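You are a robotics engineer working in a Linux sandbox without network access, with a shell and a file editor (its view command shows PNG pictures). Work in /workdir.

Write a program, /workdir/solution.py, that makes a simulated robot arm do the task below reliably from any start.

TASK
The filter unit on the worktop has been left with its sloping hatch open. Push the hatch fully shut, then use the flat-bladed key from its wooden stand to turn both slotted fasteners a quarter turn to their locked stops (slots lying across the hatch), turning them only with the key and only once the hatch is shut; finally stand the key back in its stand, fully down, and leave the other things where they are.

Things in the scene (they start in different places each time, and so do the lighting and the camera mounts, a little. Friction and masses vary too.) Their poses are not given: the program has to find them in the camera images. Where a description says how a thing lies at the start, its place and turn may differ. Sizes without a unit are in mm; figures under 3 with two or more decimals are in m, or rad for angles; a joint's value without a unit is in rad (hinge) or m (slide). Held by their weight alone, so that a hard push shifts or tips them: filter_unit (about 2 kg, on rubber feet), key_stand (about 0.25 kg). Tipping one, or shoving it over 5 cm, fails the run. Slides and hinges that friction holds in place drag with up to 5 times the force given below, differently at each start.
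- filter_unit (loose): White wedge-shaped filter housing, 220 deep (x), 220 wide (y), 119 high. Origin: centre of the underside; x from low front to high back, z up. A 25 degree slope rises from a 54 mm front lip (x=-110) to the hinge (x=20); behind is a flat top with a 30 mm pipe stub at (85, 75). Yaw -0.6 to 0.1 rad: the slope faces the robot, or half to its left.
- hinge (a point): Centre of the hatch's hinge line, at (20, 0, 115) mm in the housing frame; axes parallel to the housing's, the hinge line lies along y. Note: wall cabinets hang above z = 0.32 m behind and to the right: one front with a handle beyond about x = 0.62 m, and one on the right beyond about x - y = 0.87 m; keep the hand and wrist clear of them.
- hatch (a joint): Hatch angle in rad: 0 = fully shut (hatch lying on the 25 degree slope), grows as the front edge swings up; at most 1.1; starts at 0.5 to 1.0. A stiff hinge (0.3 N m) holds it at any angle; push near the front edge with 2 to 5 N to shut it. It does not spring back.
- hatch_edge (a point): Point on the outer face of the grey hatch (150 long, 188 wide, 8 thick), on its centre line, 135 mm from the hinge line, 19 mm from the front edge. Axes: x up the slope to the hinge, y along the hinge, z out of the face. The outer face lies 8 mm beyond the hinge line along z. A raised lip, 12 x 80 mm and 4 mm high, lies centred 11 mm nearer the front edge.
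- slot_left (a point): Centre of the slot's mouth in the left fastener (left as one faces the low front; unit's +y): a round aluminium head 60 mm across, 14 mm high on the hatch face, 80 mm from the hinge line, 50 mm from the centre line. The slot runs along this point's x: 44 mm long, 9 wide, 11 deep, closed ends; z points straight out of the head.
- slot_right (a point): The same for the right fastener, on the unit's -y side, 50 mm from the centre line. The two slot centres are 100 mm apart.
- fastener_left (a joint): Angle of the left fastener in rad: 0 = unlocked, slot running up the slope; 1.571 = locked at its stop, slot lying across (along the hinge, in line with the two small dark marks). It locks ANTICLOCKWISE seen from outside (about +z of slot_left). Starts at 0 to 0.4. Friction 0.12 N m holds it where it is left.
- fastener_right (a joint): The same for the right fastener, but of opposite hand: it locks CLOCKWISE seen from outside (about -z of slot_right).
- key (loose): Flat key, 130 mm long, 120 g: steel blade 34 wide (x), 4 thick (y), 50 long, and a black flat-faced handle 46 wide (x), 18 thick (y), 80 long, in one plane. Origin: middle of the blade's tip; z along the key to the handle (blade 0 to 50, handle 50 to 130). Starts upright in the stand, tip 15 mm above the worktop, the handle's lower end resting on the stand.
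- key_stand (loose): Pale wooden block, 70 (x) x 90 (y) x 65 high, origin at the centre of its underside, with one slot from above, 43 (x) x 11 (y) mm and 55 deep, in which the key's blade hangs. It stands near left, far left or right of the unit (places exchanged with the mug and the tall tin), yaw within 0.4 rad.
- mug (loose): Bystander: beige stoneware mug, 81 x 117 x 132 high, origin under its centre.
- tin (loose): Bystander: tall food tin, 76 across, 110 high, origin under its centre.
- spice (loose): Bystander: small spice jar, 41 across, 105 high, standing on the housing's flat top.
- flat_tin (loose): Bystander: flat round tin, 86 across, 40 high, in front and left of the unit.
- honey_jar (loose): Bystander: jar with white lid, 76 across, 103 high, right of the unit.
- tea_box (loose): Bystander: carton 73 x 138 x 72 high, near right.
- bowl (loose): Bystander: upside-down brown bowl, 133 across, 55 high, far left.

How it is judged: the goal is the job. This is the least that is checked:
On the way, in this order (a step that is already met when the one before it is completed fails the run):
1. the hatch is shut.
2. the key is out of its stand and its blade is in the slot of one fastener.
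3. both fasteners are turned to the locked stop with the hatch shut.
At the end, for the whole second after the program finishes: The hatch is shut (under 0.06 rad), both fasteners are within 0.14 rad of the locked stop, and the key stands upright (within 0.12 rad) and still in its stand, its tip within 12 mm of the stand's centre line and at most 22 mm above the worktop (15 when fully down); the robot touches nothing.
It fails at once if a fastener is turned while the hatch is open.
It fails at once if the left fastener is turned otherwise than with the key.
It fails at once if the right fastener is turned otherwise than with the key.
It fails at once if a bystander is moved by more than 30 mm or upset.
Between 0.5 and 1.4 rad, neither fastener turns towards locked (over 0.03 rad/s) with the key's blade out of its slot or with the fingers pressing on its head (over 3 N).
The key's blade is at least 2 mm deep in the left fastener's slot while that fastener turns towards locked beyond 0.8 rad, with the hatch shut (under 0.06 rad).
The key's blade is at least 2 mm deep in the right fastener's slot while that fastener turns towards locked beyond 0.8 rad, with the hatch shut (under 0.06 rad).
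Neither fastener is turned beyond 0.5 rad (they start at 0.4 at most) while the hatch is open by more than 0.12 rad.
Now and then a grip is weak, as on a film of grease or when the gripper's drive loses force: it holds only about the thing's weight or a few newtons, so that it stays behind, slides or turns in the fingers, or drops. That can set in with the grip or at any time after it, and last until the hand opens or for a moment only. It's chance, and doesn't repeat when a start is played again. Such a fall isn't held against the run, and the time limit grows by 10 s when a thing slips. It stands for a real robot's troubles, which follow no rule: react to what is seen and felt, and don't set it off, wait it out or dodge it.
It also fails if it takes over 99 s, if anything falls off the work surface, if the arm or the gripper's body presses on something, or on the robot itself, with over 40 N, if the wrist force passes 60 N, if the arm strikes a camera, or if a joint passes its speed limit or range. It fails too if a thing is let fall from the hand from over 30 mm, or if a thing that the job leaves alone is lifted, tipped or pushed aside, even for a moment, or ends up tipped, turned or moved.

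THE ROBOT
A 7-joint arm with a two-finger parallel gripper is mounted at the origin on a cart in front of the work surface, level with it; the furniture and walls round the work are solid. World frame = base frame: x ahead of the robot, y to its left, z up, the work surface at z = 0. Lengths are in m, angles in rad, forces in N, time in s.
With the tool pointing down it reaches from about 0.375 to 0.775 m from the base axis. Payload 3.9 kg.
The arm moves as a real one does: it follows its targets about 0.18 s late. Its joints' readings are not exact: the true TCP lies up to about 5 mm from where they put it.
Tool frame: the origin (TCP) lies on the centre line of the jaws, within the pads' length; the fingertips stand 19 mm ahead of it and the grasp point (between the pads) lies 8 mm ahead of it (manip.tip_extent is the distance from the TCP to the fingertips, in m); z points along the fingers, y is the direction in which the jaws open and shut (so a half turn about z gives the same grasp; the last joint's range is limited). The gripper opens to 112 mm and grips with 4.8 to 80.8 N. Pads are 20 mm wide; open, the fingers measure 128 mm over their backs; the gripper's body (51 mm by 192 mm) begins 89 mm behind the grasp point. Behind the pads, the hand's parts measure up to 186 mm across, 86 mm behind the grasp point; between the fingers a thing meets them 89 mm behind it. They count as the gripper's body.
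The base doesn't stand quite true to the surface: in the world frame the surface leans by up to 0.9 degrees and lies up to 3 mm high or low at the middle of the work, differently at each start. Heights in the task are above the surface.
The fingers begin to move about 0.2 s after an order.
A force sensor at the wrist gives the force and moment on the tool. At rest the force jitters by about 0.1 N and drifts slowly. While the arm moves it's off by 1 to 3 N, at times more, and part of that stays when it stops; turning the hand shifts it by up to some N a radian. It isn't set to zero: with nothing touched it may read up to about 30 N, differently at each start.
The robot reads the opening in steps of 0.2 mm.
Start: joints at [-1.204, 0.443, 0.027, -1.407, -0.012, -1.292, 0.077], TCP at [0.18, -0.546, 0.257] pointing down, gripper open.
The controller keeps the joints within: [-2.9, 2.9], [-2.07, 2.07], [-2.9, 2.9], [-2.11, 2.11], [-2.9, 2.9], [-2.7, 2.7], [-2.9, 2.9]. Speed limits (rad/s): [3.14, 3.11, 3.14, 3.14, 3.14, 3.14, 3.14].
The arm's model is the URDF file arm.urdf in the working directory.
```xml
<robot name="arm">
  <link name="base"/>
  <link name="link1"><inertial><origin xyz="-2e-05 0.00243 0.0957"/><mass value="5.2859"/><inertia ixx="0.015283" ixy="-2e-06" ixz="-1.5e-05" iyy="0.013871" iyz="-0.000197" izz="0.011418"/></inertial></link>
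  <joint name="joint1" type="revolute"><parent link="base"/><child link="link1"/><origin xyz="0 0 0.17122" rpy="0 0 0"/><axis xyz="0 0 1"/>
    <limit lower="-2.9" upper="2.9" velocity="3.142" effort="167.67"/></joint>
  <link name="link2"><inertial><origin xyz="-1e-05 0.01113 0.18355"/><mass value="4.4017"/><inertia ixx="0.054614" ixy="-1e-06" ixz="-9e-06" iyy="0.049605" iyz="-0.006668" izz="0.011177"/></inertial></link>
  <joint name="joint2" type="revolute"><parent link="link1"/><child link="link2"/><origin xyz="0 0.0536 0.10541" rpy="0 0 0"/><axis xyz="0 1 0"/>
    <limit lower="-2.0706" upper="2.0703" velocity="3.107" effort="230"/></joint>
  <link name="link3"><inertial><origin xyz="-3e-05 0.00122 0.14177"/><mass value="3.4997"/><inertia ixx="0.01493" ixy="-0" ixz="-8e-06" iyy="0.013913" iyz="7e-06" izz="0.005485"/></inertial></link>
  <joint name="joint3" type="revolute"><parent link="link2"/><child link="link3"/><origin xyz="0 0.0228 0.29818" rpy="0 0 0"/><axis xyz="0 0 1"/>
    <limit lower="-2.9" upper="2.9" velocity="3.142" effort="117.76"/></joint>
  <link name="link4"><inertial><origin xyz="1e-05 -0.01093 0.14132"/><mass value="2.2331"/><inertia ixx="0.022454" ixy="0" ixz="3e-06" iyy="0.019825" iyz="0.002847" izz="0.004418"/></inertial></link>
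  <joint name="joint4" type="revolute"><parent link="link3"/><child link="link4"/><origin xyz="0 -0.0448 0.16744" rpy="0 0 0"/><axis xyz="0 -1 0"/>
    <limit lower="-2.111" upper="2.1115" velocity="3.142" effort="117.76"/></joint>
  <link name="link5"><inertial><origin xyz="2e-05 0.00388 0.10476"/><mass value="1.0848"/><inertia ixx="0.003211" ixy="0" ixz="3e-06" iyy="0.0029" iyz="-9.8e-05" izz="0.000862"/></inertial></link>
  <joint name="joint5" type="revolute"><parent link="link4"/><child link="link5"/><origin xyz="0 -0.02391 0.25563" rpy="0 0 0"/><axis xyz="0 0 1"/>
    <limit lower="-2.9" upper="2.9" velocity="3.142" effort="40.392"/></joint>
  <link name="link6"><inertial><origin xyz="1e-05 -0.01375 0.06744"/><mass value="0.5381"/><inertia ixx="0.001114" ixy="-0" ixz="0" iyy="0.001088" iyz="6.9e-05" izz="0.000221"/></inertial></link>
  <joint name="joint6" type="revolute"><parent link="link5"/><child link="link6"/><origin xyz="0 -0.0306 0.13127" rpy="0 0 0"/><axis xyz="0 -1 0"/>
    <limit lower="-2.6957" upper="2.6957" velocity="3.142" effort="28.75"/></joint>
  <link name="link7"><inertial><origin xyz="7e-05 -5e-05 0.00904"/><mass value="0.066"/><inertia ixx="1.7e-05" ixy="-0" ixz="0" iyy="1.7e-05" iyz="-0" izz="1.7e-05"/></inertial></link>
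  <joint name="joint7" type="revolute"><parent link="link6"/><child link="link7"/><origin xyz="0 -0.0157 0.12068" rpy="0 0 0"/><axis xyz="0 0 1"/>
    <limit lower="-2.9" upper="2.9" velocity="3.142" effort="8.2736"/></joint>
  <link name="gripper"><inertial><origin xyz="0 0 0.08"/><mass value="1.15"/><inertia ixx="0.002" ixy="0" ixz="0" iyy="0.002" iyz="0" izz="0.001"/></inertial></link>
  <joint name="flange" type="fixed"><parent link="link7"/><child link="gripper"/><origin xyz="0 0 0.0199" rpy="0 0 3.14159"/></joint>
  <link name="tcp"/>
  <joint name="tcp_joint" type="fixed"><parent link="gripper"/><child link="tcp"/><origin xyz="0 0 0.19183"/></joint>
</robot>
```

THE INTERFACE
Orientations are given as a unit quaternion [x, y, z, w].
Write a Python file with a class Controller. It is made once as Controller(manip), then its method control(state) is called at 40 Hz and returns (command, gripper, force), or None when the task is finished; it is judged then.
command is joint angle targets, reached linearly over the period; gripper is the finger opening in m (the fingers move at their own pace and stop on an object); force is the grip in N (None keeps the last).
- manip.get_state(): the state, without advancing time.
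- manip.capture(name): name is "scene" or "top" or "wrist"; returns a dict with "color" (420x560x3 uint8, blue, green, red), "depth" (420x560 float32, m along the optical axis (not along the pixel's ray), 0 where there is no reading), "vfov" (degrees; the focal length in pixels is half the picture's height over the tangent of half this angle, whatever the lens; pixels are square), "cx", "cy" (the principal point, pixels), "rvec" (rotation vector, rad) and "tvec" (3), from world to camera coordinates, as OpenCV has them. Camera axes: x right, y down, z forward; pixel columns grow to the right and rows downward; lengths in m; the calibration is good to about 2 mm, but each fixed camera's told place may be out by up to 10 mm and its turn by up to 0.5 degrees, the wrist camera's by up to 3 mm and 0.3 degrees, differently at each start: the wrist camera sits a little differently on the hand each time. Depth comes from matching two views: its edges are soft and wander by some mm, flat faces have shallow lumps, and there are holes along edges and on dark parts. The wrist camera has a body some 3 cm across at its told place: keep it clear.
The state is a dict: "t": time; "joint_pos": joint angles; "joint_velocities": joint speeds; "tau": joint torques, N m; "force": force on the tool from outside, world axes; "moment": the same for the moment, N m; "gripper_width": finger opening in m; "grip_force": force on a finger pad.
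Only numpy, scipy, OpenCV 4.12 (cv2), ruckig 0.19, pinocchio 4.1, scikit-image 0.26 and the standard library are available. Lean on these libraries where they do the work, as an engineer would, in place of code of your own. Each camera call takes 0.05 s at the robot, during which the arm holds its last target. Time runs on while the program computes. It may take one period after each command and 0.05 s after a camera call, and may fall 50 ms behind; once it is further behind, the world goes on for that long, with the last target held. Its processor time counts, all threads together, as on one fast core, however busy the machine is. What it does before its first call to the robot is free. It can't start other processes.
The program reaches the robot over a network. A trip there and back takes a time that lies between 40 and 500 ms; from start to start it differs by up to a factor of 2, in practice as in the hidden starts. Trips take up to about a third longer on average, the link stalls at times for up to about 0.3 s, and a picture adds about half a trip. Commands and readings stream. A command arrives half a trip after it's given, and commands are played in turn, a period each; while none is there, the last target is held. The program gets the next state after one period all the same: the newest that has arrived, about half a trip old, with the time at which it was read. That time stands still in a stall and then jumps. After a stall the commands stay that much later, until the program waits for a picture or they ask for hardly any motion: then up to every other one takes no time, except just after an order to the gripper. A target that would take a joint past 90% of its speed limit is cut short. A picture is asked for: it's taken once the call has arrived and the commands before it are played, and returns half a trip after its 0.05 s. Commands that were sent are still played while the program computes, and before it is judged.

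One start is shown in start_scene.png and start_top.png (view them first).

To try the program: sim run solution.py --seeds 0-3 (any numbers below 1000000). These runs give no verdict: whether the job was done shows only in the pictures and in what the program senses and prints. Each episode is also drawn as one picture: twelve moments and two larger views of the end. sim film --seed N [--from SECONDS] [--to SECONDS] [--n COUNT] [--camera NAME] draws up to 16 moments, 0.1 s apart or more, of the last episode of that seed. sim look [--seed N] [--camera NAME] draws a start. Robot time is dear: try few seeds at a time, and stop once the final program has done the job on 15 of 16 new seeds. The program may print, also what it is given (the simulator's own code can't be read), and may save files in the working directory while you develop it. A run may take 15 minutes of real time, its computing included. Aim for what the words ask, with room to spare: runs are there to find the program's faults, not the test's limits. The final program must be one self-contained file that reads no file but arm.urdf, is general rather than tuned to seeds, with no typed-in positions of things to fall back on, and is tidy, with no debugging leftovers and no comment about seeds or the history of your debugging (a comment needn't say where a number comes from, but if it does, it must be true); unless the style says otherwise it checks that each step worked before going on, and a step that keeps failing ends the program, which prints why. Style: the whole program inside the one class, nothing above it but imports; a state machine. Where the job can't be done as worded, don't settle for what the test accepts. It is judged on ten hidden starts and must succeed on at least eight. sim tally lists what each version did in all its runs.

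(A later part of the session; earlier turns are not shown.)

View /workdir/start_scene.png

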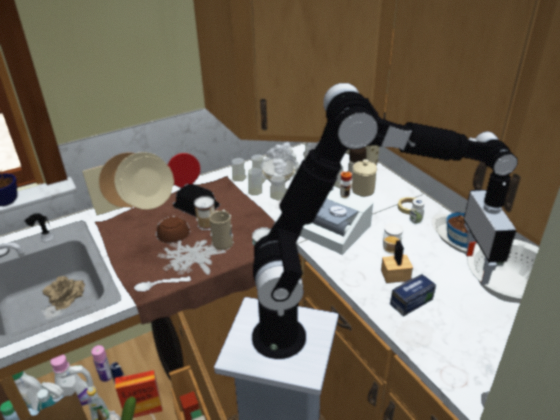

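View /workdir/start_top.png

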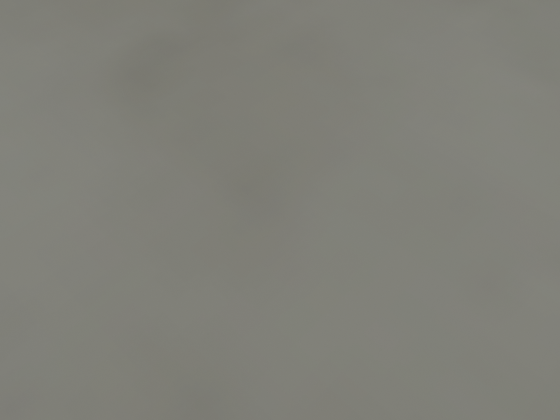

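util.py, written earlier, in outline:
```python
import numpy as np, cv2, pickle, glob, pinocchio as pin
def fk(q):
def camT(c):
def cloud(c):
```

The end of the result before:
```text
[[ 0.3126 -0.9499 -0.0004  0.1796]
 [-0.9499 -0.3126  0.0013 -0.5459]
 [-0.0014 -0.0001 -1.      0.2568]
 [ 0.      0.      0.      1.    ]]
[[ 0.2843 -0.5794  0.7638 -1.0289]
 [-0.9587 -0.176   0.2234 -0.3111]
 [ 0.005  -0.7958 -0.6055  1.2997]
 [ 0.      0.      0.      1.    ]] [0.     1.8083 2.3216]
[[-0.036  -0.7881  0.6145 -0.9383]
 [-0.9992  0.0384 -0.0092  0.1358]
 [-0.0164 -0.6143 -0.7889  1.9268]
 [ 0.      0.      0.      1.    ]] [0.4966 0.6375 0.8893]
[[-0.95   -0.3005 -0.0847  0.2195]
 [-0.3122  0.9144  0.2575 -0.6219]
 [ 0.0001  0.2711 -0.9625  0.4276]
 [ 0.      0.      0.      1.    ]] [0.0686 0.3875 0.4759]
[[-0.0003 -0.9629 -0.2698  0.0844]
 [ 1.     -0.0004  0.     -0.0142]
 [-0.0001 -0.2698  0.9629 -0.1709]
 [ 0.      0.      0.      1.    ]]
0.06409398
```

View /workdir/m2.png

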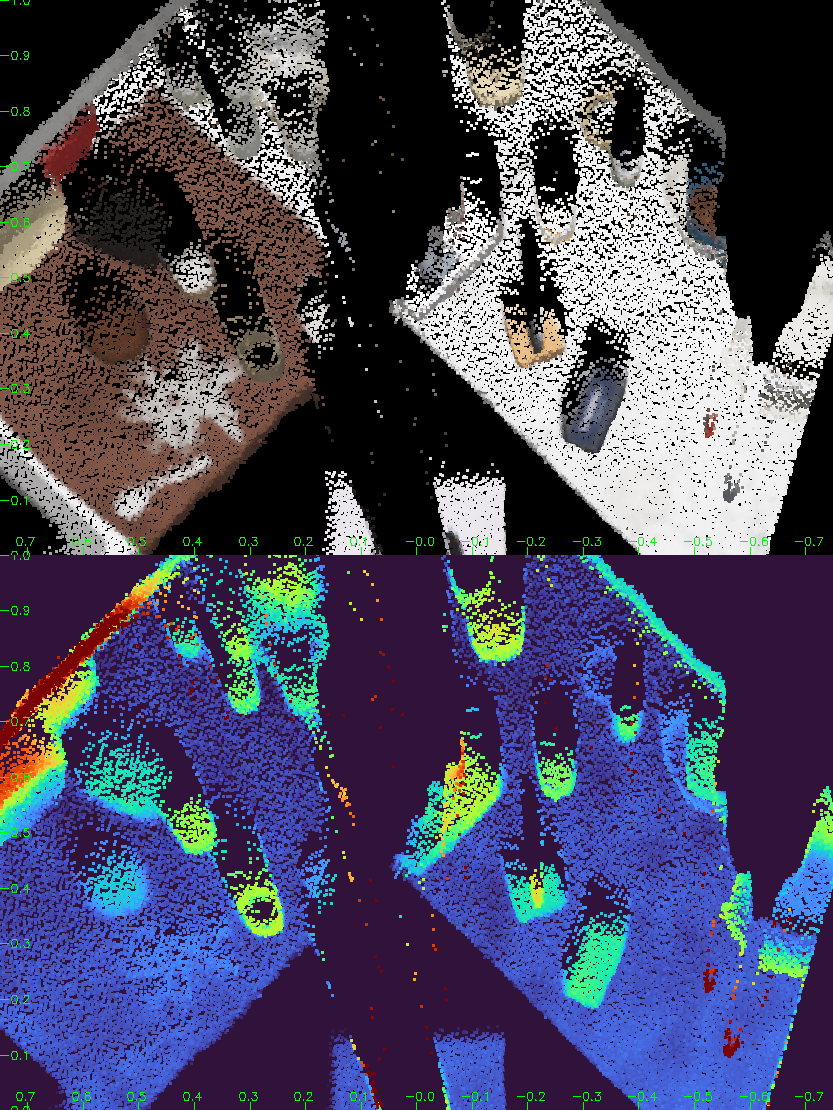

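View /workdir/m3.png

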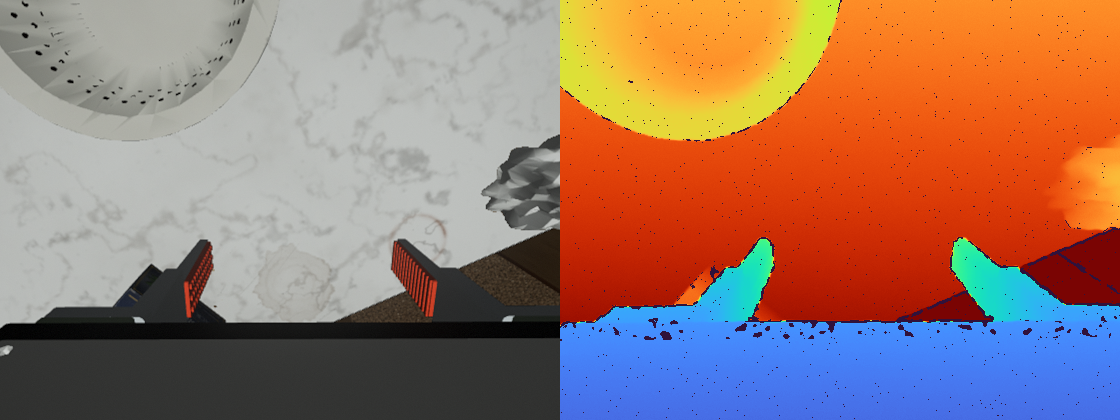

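```bash
cd /workdir; ls pics | wc -l; rm -f looks.txt; for s in $(seq 13 48); do echo $s $(sim look --seed $s | cut -d' ' -f2) >> looks.txt; done; python3 -c "
import cv2,numpy as np
ims=[]
for l in open('looks.txt'):
    s,p=l.split(); i=cv2.imread(p)[140:330,150:450].copy(); cv2.putText(i,s,(5,20),0,.7,(0,255,0),2); ims.append(i)
cv2.imwrite('m.png',np.vstack([np.hstack(ims[i:i+6]) for i in range(0,36,6)]))"
```

View /workdir/m.png

```text
12
```

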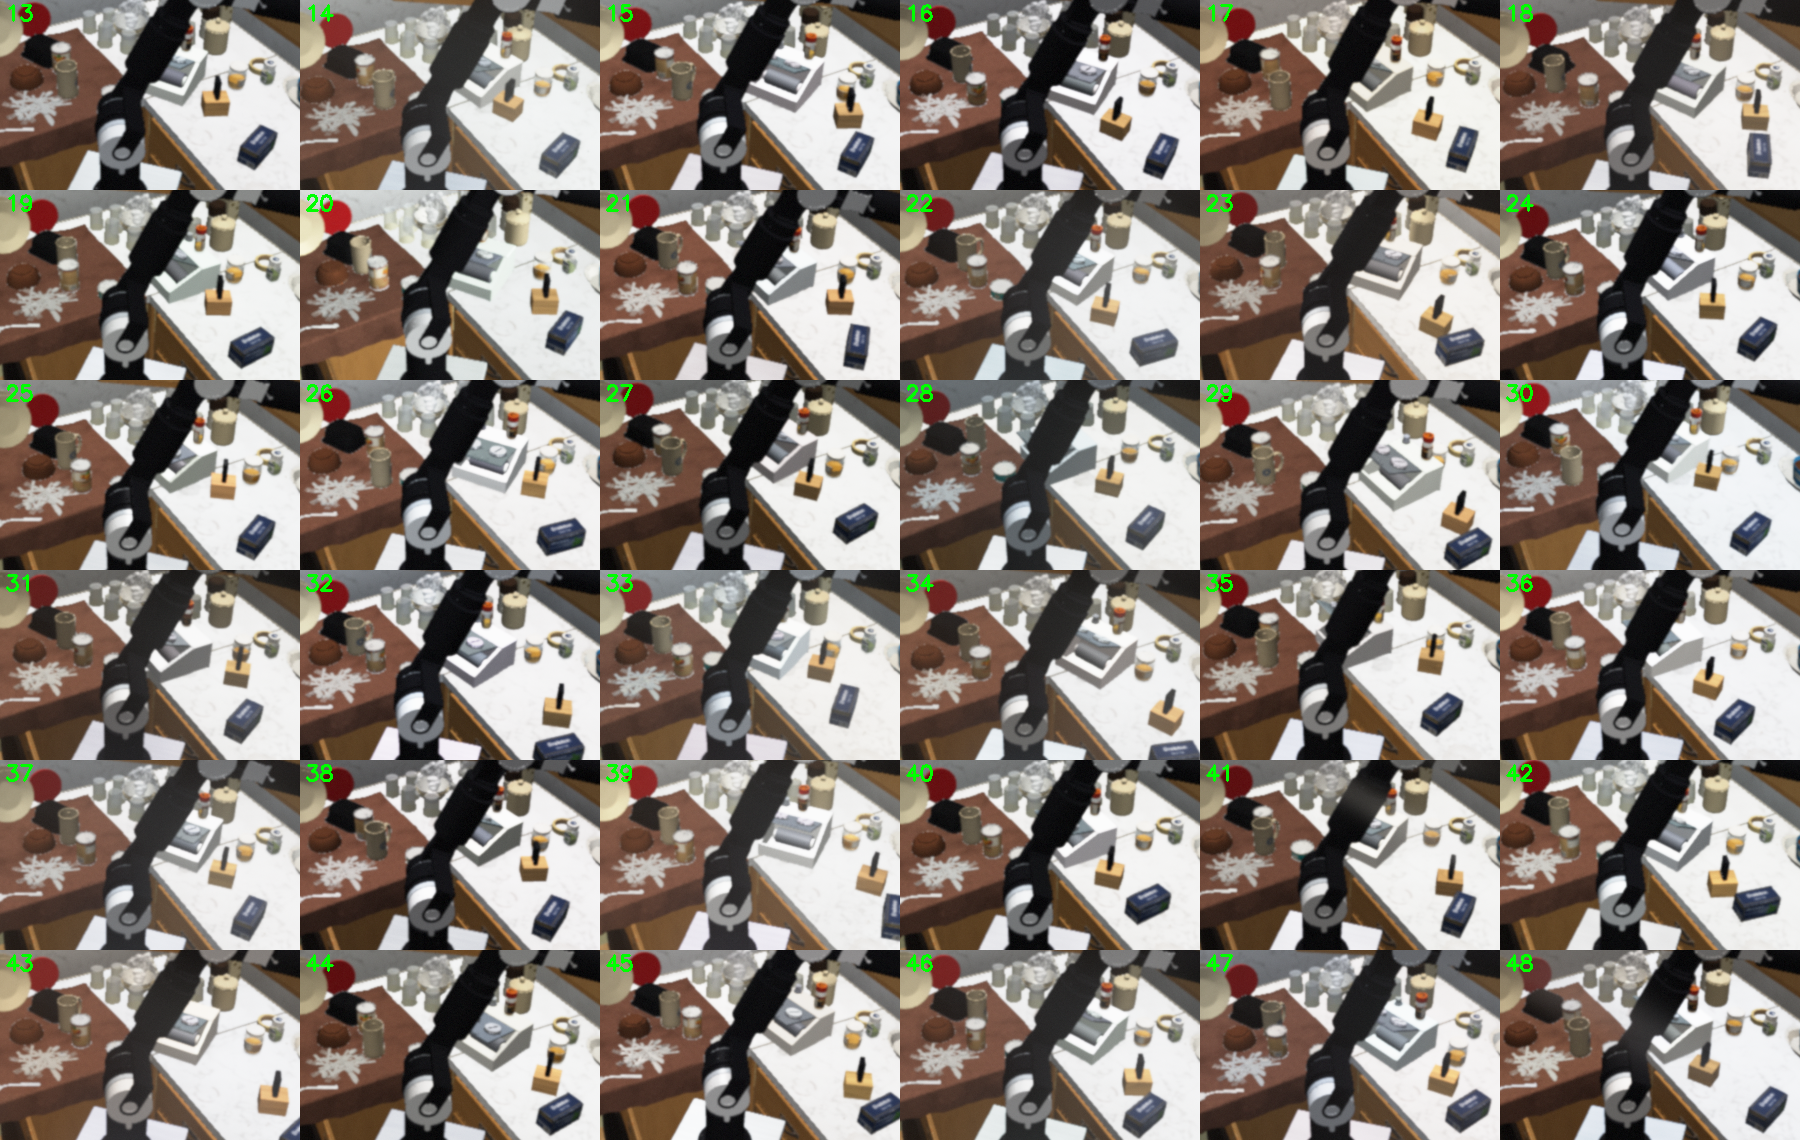

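```bash
cd /workdir; cat > probe1.py <<'E'
import numpy as np, pickle, time, pinocchio as pin
from scipy.spatial.transform import Rotation as Ro
class Controller:
    def __init__(s, m):
        s.m=m; s.M=pin.buildModelFromUrdf('arm.urdf'); s.D=s.M.createData(); s.F=s.M.getFrameId('tcp')
        s.st=m.get_state(); s.q=s.st['joint_pos'].copy(); s.g=0.112; s.gen=s.run(); s.d=[]
    def fk(s,q):
        pin.framesForwardKinematics(s.M,s.D,q); return s.D.oMf[s.F].homogeneous.copy()
    def ik(s,p,R):
        q=s.q.copy()
        for i in range(5):
            T=s.fk(q); e=np.r_[p-T[:3,3],pin.log3(R@T[:3,:3].T)]
            J=pin.computeFrameJacobian(s.M,s.D,q,s.F,pin.LOCAL_WORLD_ALIGNED)
            q+=np.linalg.pinv(J)@e
        return q
    def move(s,p,yaw,tilt,dur):
        R=(Ro.from_euler('ZYX',[yaw,-tilt,np.pi])).as_matrix(); T=s.fk(s.q); w=pin.log3(R@T[:3,:3].T); n=int(dur*40)
        for i in range(1,n+1):
            a=i/n; a=a**3*(10-15*a+6*a*a)
            s.q=s.ik(T[:3,3]+a*(np.array(p)-T[:3,3]),pin.exp3(w*a)@T[:3,:3]); yield
        for i in range(20): yield
    def cap(s,n='wrist'):
        c=s.m.capture(n); c['state']=s.m.get_state(); c['qc']=s.q.copy(); s.d.append(c); print(np.round(s.q,2), np.round(c['state']['joint_pos']-s.q,4),np.round(c['state']['force'],1),np.round(c['state']['moment'],2))
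    def run(s):
        s.cap('scene'); s.cap()
        yield from s.move([.38,-.24,.29],-.3,0,2); s.cap()
        yield from s.move([.44,0.02,.32],0,.3,2); s.cap(); s.cap('scene')
        s.g=0
        yield from s.move([.45,0.02,.29],-.25,.35,1.5); s.cap()
        yield from s.move([.42,0.02,.40],0,.9,1.5); s.cap()
        pickle.dump(s.d,open('d/p1_%d.pkl'%int(time.time()*1000),'wb'))
    def control(s,st):
        s.st=st
        try: next(s.gen)
        except StopIteration: return None
        return s.q,s.g,20
E
cat > t.py <<'E'
from util import *
import probe1
class Mk:
    def get_state(s): return {'joint_pos':np.array([-1.204, 0.443, 0.027, -1.407, -0.012, -1.292, 0.077])}
c=probe1.Controller(Mk()); c.cap=lambda n=0:print(c.q); probe1.pickle=type('a',(),{'dump':lambda *a:0})
Q=np.array([c.q.copy() for _ in c.gen]); print(Q.min(0),Q.max(0))
E
python3 t.py; rm d/p1*
```

```text
[-1.204  0.443  0.027 -1.407 -0.012 -1.292  0.077]
[-1.204  0.443  0.027 -1.407 -0.012 -1.292  0.077]
[-0.7524  0.1186  0.3138 -1.7574 -0.0382 -1.2715 -0.1294]
[-0.4465 -0.1765  0.5604 -1.9971  0.0688 -0.9967  0.0922]
[-0.4465 -0.1765  0.5604 -1.9971  0.0688 -0.9967  0.0922]
[-0.4821 -0.1771  0.6881 -2.1032 -0.0561 -0.8621  0.4958]
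[-0.2067 -0.555   0.3074 -2.3116  0.1229 -0.4669  0.0508]
[-1.204  -0.555   0.027  -2.3116 -0.0561 -1.292  -0.1294] [-0.2067  0.443   0.6881 -1.407   0.1229 -0.4669  0.4958]
```

```bash
cd /workdir; sed -i 's/\[.42,0.02,.40\],0,.9/[.46,0.02,.46],0,.8/' probe1.py; python3 t.py | tail -2; rm d/p1*; sim run probe1.py --seeds 28-29;  sim run probe1.py --seeds 39; cat > t.py <<'E'
from util import *
rows=[];o=[]
for f in sorted(glob.glob('d/p1*')):
    d=pickle.load(open(f,'rb'))
    rows.append(np.hstack([d[i]['color'] for i in (2,3,5,6)]))
    for i in (1,2,3,5,6):
        X=np.linalg.inv(fk(d[i]['state']['joint_pos']))@camT(d[i]); print(X[:3,3],pin.log3(X[:3,:3]))
    o.append(np.hstack(ortho([d[2],d[3]],res=.0012,x0=.25,x1=.8,y0=-.45,y1=.35,zmax=.25,r=2)))
cv2.imwrite('m.png',np.vstack(rows));cv2.imwrite('m2.png',np.vstack(o))
E
python3 t.py
```

View /workdir/m.png

View /workdir/m2.png

```text
[-0.2977 -0.438   0.3428 -2.0305  0.1339 -0.7271  0.013 ]
[-1.204  -0.438   0.027  -2.1032 -0.0561 -1.292  -0.1294] [-0.2977  0.443   0.6881 -1.407   0.1339 -0.7271  0.4958]
seed 28: ran (11.5 s)
  peaks (forces smoothed over 0.04 s; joint_speed as a share of its limit): {'wrist_N': 0.8, 'joint_speed': 0.18}
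  printed:
    [-1.2   0.44  0.03 -1.41 -0.01 -1.29  0.08] [ 0. -0. -0.  0.  0. -0. -0.] [-14.4   8.1  23.8] [-0.72 -0.17 -0.39]
    [-1.2   0.44  0.03 -1.41 -0.01 -1.29  0.08] [ 0. -0. -0.  0.  0. -0. -0.] [-14.5   7.8  23.8] [-0.73 -0.17 -0.39]
    [-0.75  0.12  0.31 -1.76 -0.04 -1.27 -0.13] [-0.0002  0.     -0.0001 -0.     -0.      0.     -0.    ] [-14.6   7.8  24. ] [-0.67 -0.67 -0.19]
    [-0.45 -0.18  0.56 -2.    0.07 -1.    0.09] [-0.0001  0.0001 -0.0001  0.      0.0018  0.      0.    ] [-14.4   8.4  24.2] [-0.6  -0.34 -0.13]
    [-0.45 -0.18  0.56 -2.    0.07 -1.    0.09] [-0.      0.     -0.      0.      0.0006  0.      0.    ] [-14.2   8.1  24.3] [-0.6  -0.34 -0.13]
    [-0.48 -0.18  0.69 -2.1  -0.06 -0.86  0.5 ] [-0.     -0.0026 -0.      0.      0.      0.      0.    ] [-14.8   8.4  24.1] [-0.56 -0.19 -0.21]
    [-0.3  -0.44  0.34 -2.03  0.13 -0.73  0.01] [-0.0001  0.0002  0.0002 -0.0002 -0.0001 -0.      0.    ] [-14.9   8.5  23.9] [-0.61  0.46 -0.26]
seed 29: ran (11.67 s)
  peaks (forces smoothed over 0.04 s; joint_speed as a share of its limit): {'wrist_N': 0.95, 'joint_speed': 0.17}
  printed:
    [-1.2   0.44  0.03 -1.41 -0.01 -1.29  0.08] [ 0. -0.  0. -0. -0.  0.  0.] [-11.4  12.4  -4. ] [-0.05 -0.07 -0.09]
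    [-1.2   0.44  0.03 -1.41 -0.01 -1.29  0.08] [-0. -0.  0. -0.  0. -0.  0.] [-11.4  12.5  -3.9] [-0.05 -0.07 -0.09]
    [-0.75  0.12  0.31 -1.76 -0.04 -1.27 -0.13] [-0.0002  0.     -0.0001 -0.     -0.      0.0001 -0.    ] [-12.4  12.6  -3.9] [-0.1  -0.04  0.19]
    [-0.45 -0.18  0.56 -2.    0.07 -1.    0.09] [-0.0001  0.0001 -0.0001  0.      0.0018  0.      0.    ] [-11.8  12.6  -4.1] [-0.18  0.22  0.21]
    [-0.45 -0.18  0.56 -2.    0.07 -1.    0.09] [-0.      0.     -0.     -0.      0.0006  0.      0.    ] [-12.   12.5  -4.2] [-0.18  0.22  0.2 ]
    [-0.48 -0.18  0.69 -2.1  -0.06 -0.86  0.5 ] [-0.     -0.0025 -0.      0.     -0.      0.      0.    ] [-12.2  12.5  -3.8] [-0.08  0.25  0.16]
    [-0.3  -0.44  0.34 -2.03  0.13 -0.73  0.01] [-0.0004  0.0005  0.0005 -0.0003 -0.0001 -0.0001  0.0001] [-11.6  12.6  -3.7] [-0.24  0.58  0.1 ]
seed 28 drawn, picture: /workdir/pics/film_3_28.png
seed 29 drawn, picture: /workdir/pics/film_3_29.png
2 run
seed 39: ran (11.36 s)
  peaks (forces smoothed over 0.04 s; joint_speed as a share of its limit): {'wrist_N': 0.8, 'joint_speed': 0.18}
  printed:
    [-1.2   0.44  0.03 -1.41 -0.01 -1.29  0.08] [-0.  0. -0. -0.  0.  0.  0.] [-18.5  19.3  -6.7] [0.06 0.07 0.  ]
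    [-1.2   0.44  0.03 -1.41 -0.01 -1.29  0.08] [ 0.  0. -0. -0. -0.  0.  0.] [-18.6  19.4  -6.5] [ 0.06  0.05 -0.  ]
    [-0.75  0.12  0.31 -1.76 -0.04 -1.27 -0.13] [-0.0002  0.0001 -0.0001 -0.     -0.      0.0001 -0.    ] [-18.4  19.3  -6.6] [-0.07  0.11  0.49]
    [-0.45 -0.18  0.56 -2.    0.07 -1.    0.09] [-0.0001  0.0001 -0.0001  0.      0.0019 -0.      0.    ] [-18.8  18.9  -6.6] [-0.23  0.28  0.53]
    [-0.45 -0.18  0.56 -2.    0.07 -1.    0.09] [-0.0001  0.     -0.     -0.      0.0007  0.      0.    ] [-18.9  19.3  -7. ] [-0.24  0.3   0.54]
    [-0.48 -0.18  0.69 -2.1  -0.06 -0.86  0.5 ] [-0.     -0.0026 -0.      0.      0.      0.      0.    ] [-18.9  19.8  -6.6] [-0.13  0.32  0.49]
    [-0.3  -0.44  0.34 -2.03  0.13 -0.73  0.01] [-0.0001  0.0002  0.0002 -0.0002 -0.0001 -0.      0.    ] [-18.8  19.9  -7.3] [-0.39  0.57  0.44]
seed 39 drawn, picture: /workdir/pics/film_4_39.png
1 run
[ 0.0844 -0.0142 -0.1709] [-0.2145 -0.2143  1.5605]
[ 0.0844 -0.0141 -0.1709] [-0.2145 -0.2144  1.5607]
[ 0.0844 -0.0141 -0.1709] [-0.2145 -0.2144  1.5606]
[ 0.0844 -0.0142 -0.1709] [-0.2145 -0.2144  1.5605]
[ 0.0844 -0.0142 -0.1708] [-0.2147 -0.2145  1.5605]
[ 0.0844 -0.0142 -0.1709] [-0.2145 -0.2143  1.5605]
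[ 0.0844 -0.0141 -0.1709] [-0.2145 -0.2144  1.5607]
[ 0.0844 -0.0141 -0.1709] [-0.2145 -0.2144  1.5606]
[ 0.0844 -0.0142 -0.1709] [-0.2144 -0.2143  1.5605]
[ 0.0843 -0.0142 -0.1707] [-0.215  -0.2147  1.5605]
[ 0.0844 -0.0142 -0.1709] [-0.2145 -0.2144  1.5605]
[ 0.0844 -0.0141 -0.1709] [-0.2145 -0.2144  1.5606]
[ 0.0844 -0.0141 -0.1709] [-0.2145 -0.2144  1.5606]
[ 0.0844 -0.0142 -0.1709] [-0.2145 -0.2144  1.5605]
[ 0.0844 -0.0142 -0.1708] [-0.2147 -0.2145  1.5605]
```

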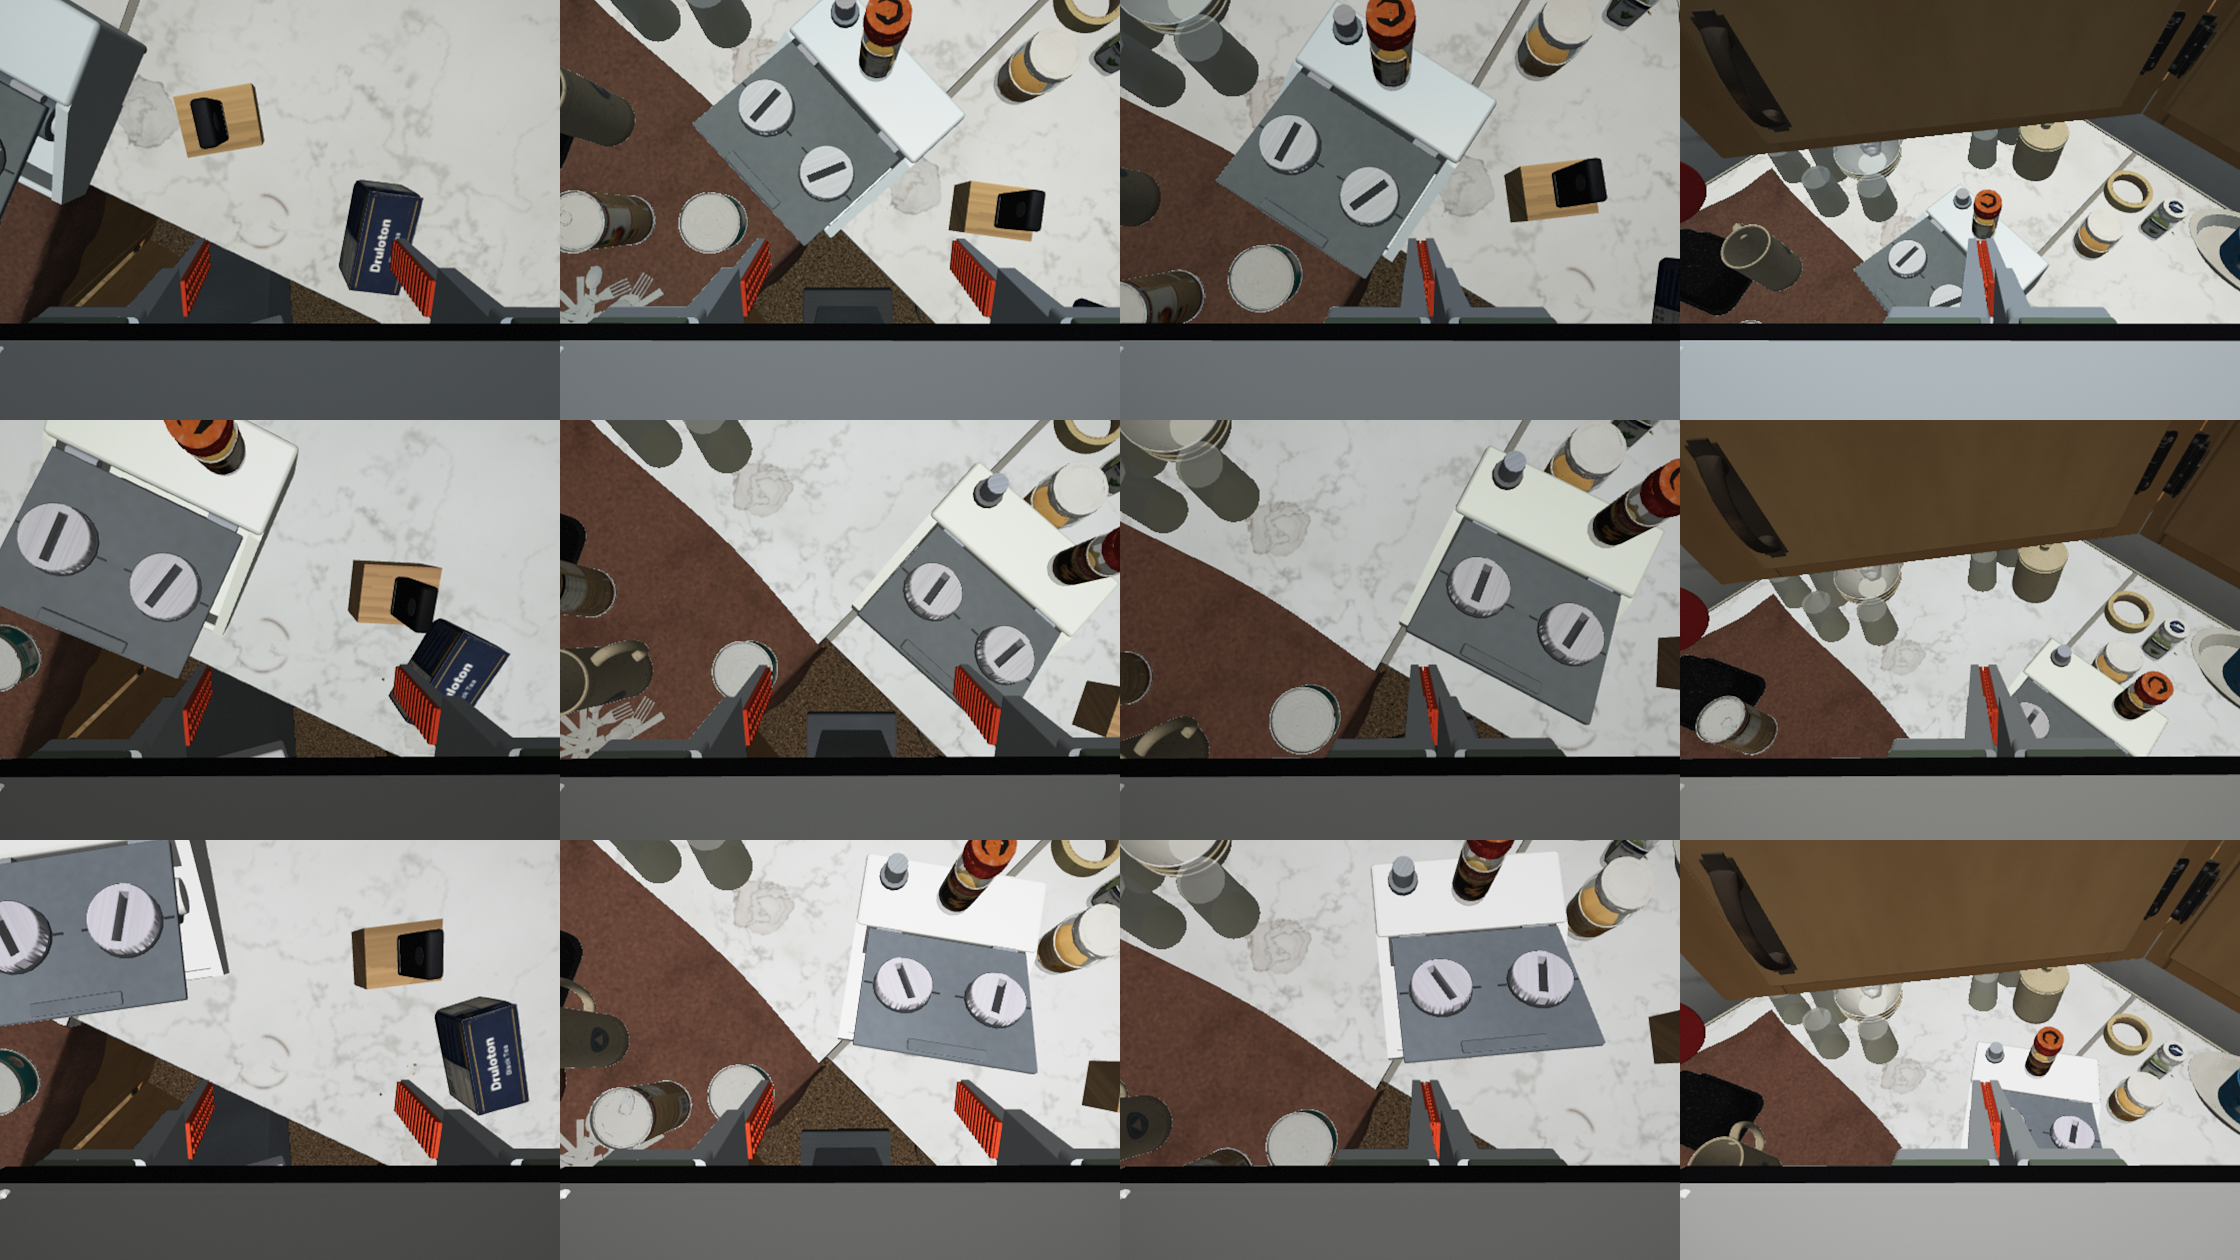

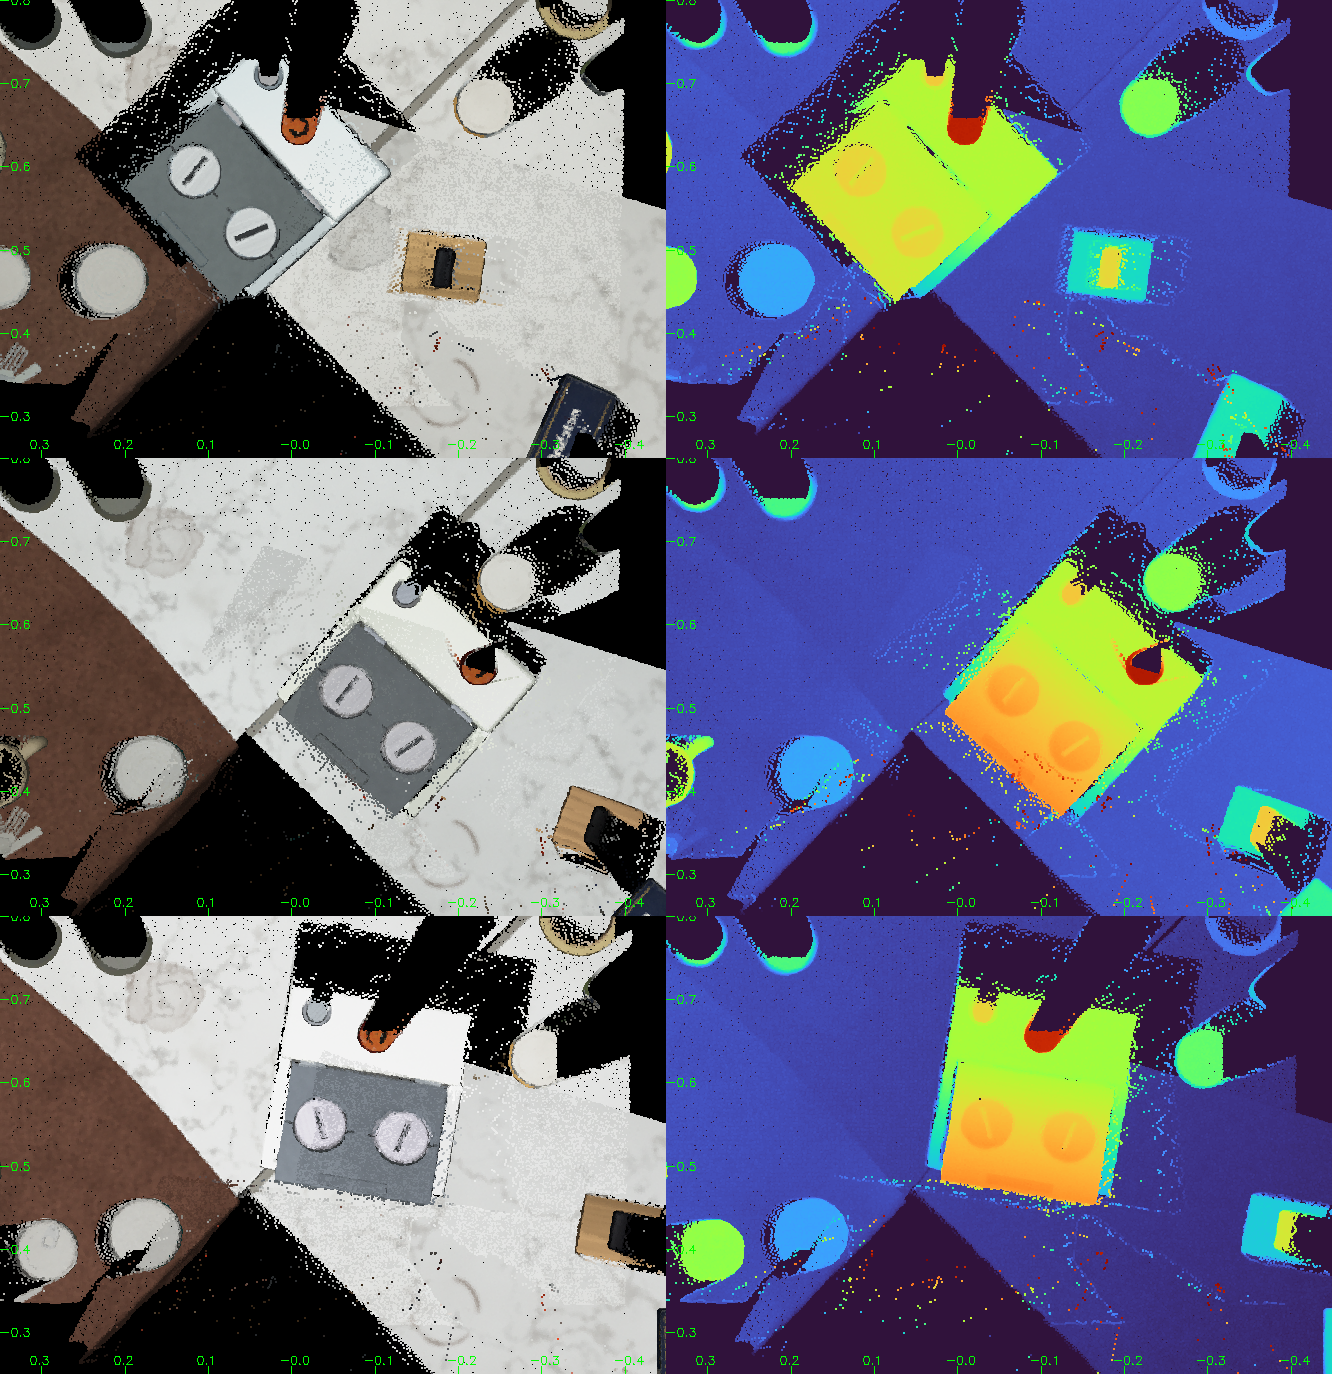

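```bash
cd /workdir; cat > t.py <<'E'
from util import *
o=[]
for f in sorted(glob.glob('d/p1*')):
    d=pickle.load(open(f,'rb'))
    im=np.zeros((700,700,3),np.uint8); side=np.zeros((400,700,3),np.uint8)
    for k,col in ((4,(255,255,0)),(6,(0,255,255))):
        P=cloud(d[k])[d[k]['depth']>0]; Q=P[(P[:,2]>.27)&(P[:,2]<.8)]
        i=((1.0-Q[:,0])/.002).astype(int);j=((.55-Q[:,1])/.002).astype(int);m=(i>=0)&(i<700)&(j>=0)&(j<700);im[i[m],j[m]]=col
        Q=P[(P[:,1]<-.3)&(P[:,1]>-.65)&(P[:,0]>.3)]
        i=((.75-Q[:,2])/.002).astype(int);j=((Q[:,0]-Q[:,1]-.5)/.002).astype(int);m=(i>=0)&(i<400)&(j>=0)&(j<700);side[i[m],j[m]]=col
    P=cloud(d[4])[d[4]['depth']>0]; Q=P[(P[:,2]>.3)&(P[:,2]<.6)]
    for y in np.arange(-.8,-.2,.05):
        q=Q[(Q[:,1]>y)&(Q[:,1]<y+.05)&(Q[:,0]>.1)]
        if len(q):print(round(y,2),np.percentile(q[:,0]-q[:,1],[1,10,50]))
    for x in np.arange(0,1,.1): cv2.line(im,(0,int((1-x)/.002)),(700,int((1-x)/.002)),(60,60,60)); cv2.putText(im,'%.1f'%x,(0,int((1-x)/.002)),0,.4,(0,255,0))
    for y in np.arange(-.8,.5,.1): cv2.line(im,(int((.55-y)/.002),0),(int((.55-y)/.002),700),(60,60,60)); cv2.putText(im,'%.1f'%y,(int((.55-y)/.002),690),0,.4,(0,255,0))
    cv2.line(im,(int((.55+.87)/.002),500),(int((.55-.13)/.002),0),(0,0,255)); cv2.line(side,(185,0),(185,215),(0,0,255));cv2.line(side,(700,215),(185,215),(0,0,255))
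    o.append(np.vstack([im,side,cv2.resize(d[4]['color'],(700,525))]))
cv2.imwrite('m.png',np.hstack(o[1:]))
E
python3 t.py
```

View /workdir/m.png

View /workdir/pics/film_4_39.png

```text
-0.7 [0.8464 0.8858 0.8949]
-0.65 [0.883  0.8886 0.8947]
-0.6 [0.8594 0.8848 0.9178]
-0.55 [0.8627 0.8836 0.895 ]
-0.5 [0.8851 0.8902 0.896 ]
-0.45 [0.8829 0.8881 0.8937]
-0.4 [0.8815 0.8877 0.8946]
-0.35 [0.8831 0.8887 0.8952]
-0.3 [0.8809 0.8869 0.8941]
-0.25 [0.8827 0.8892 0.8963]
-0.2 [0.8427 0.8591 0.8921]
-0.7 [0.8729 0.9115 0.9181]
-0.65 [0.8945 0.9095 0.9163]
-0.6 [0.8838 0.9178 0.9423]
-0.55 [0.8859 0.9067 0.918 ]
-0.5 [0.9072 0.9117 0.9183]
-0.45 [0.908  0.912  0.9175]
-0.4 [0.9051 0.91   0.916 ]
-0.35 [0.9074 0.9122 0.9192]
-0.3 [0.9091 0.9138 0.9205]
-0.25 [0.9061 0.9143 0.9263]
-0.2 [0.8478 0.8587 0.8982]
-0.7 [0.8896 0.9078 0.9209]
-0.65 [0.884  0.9115 0.9214]
-0.6 [0.9159 0.923  0.9447]
-0.55 [0.8873 0.9084 0.9197]
-0.5 [0.9131 0.9167 0.9223]
-0.45 [0.9135 0.9178 0.9238]
-0.4 [0.9148 0.9197 0.9253]
-0.35 [0.9105 0.9167 0.924 ]
-0.3 [0.9127 0.919  0.9253]
-0.25 [0.9152 0.9224 0.9351]
-0.2 [0.8446 0.8548 0.8908]
```

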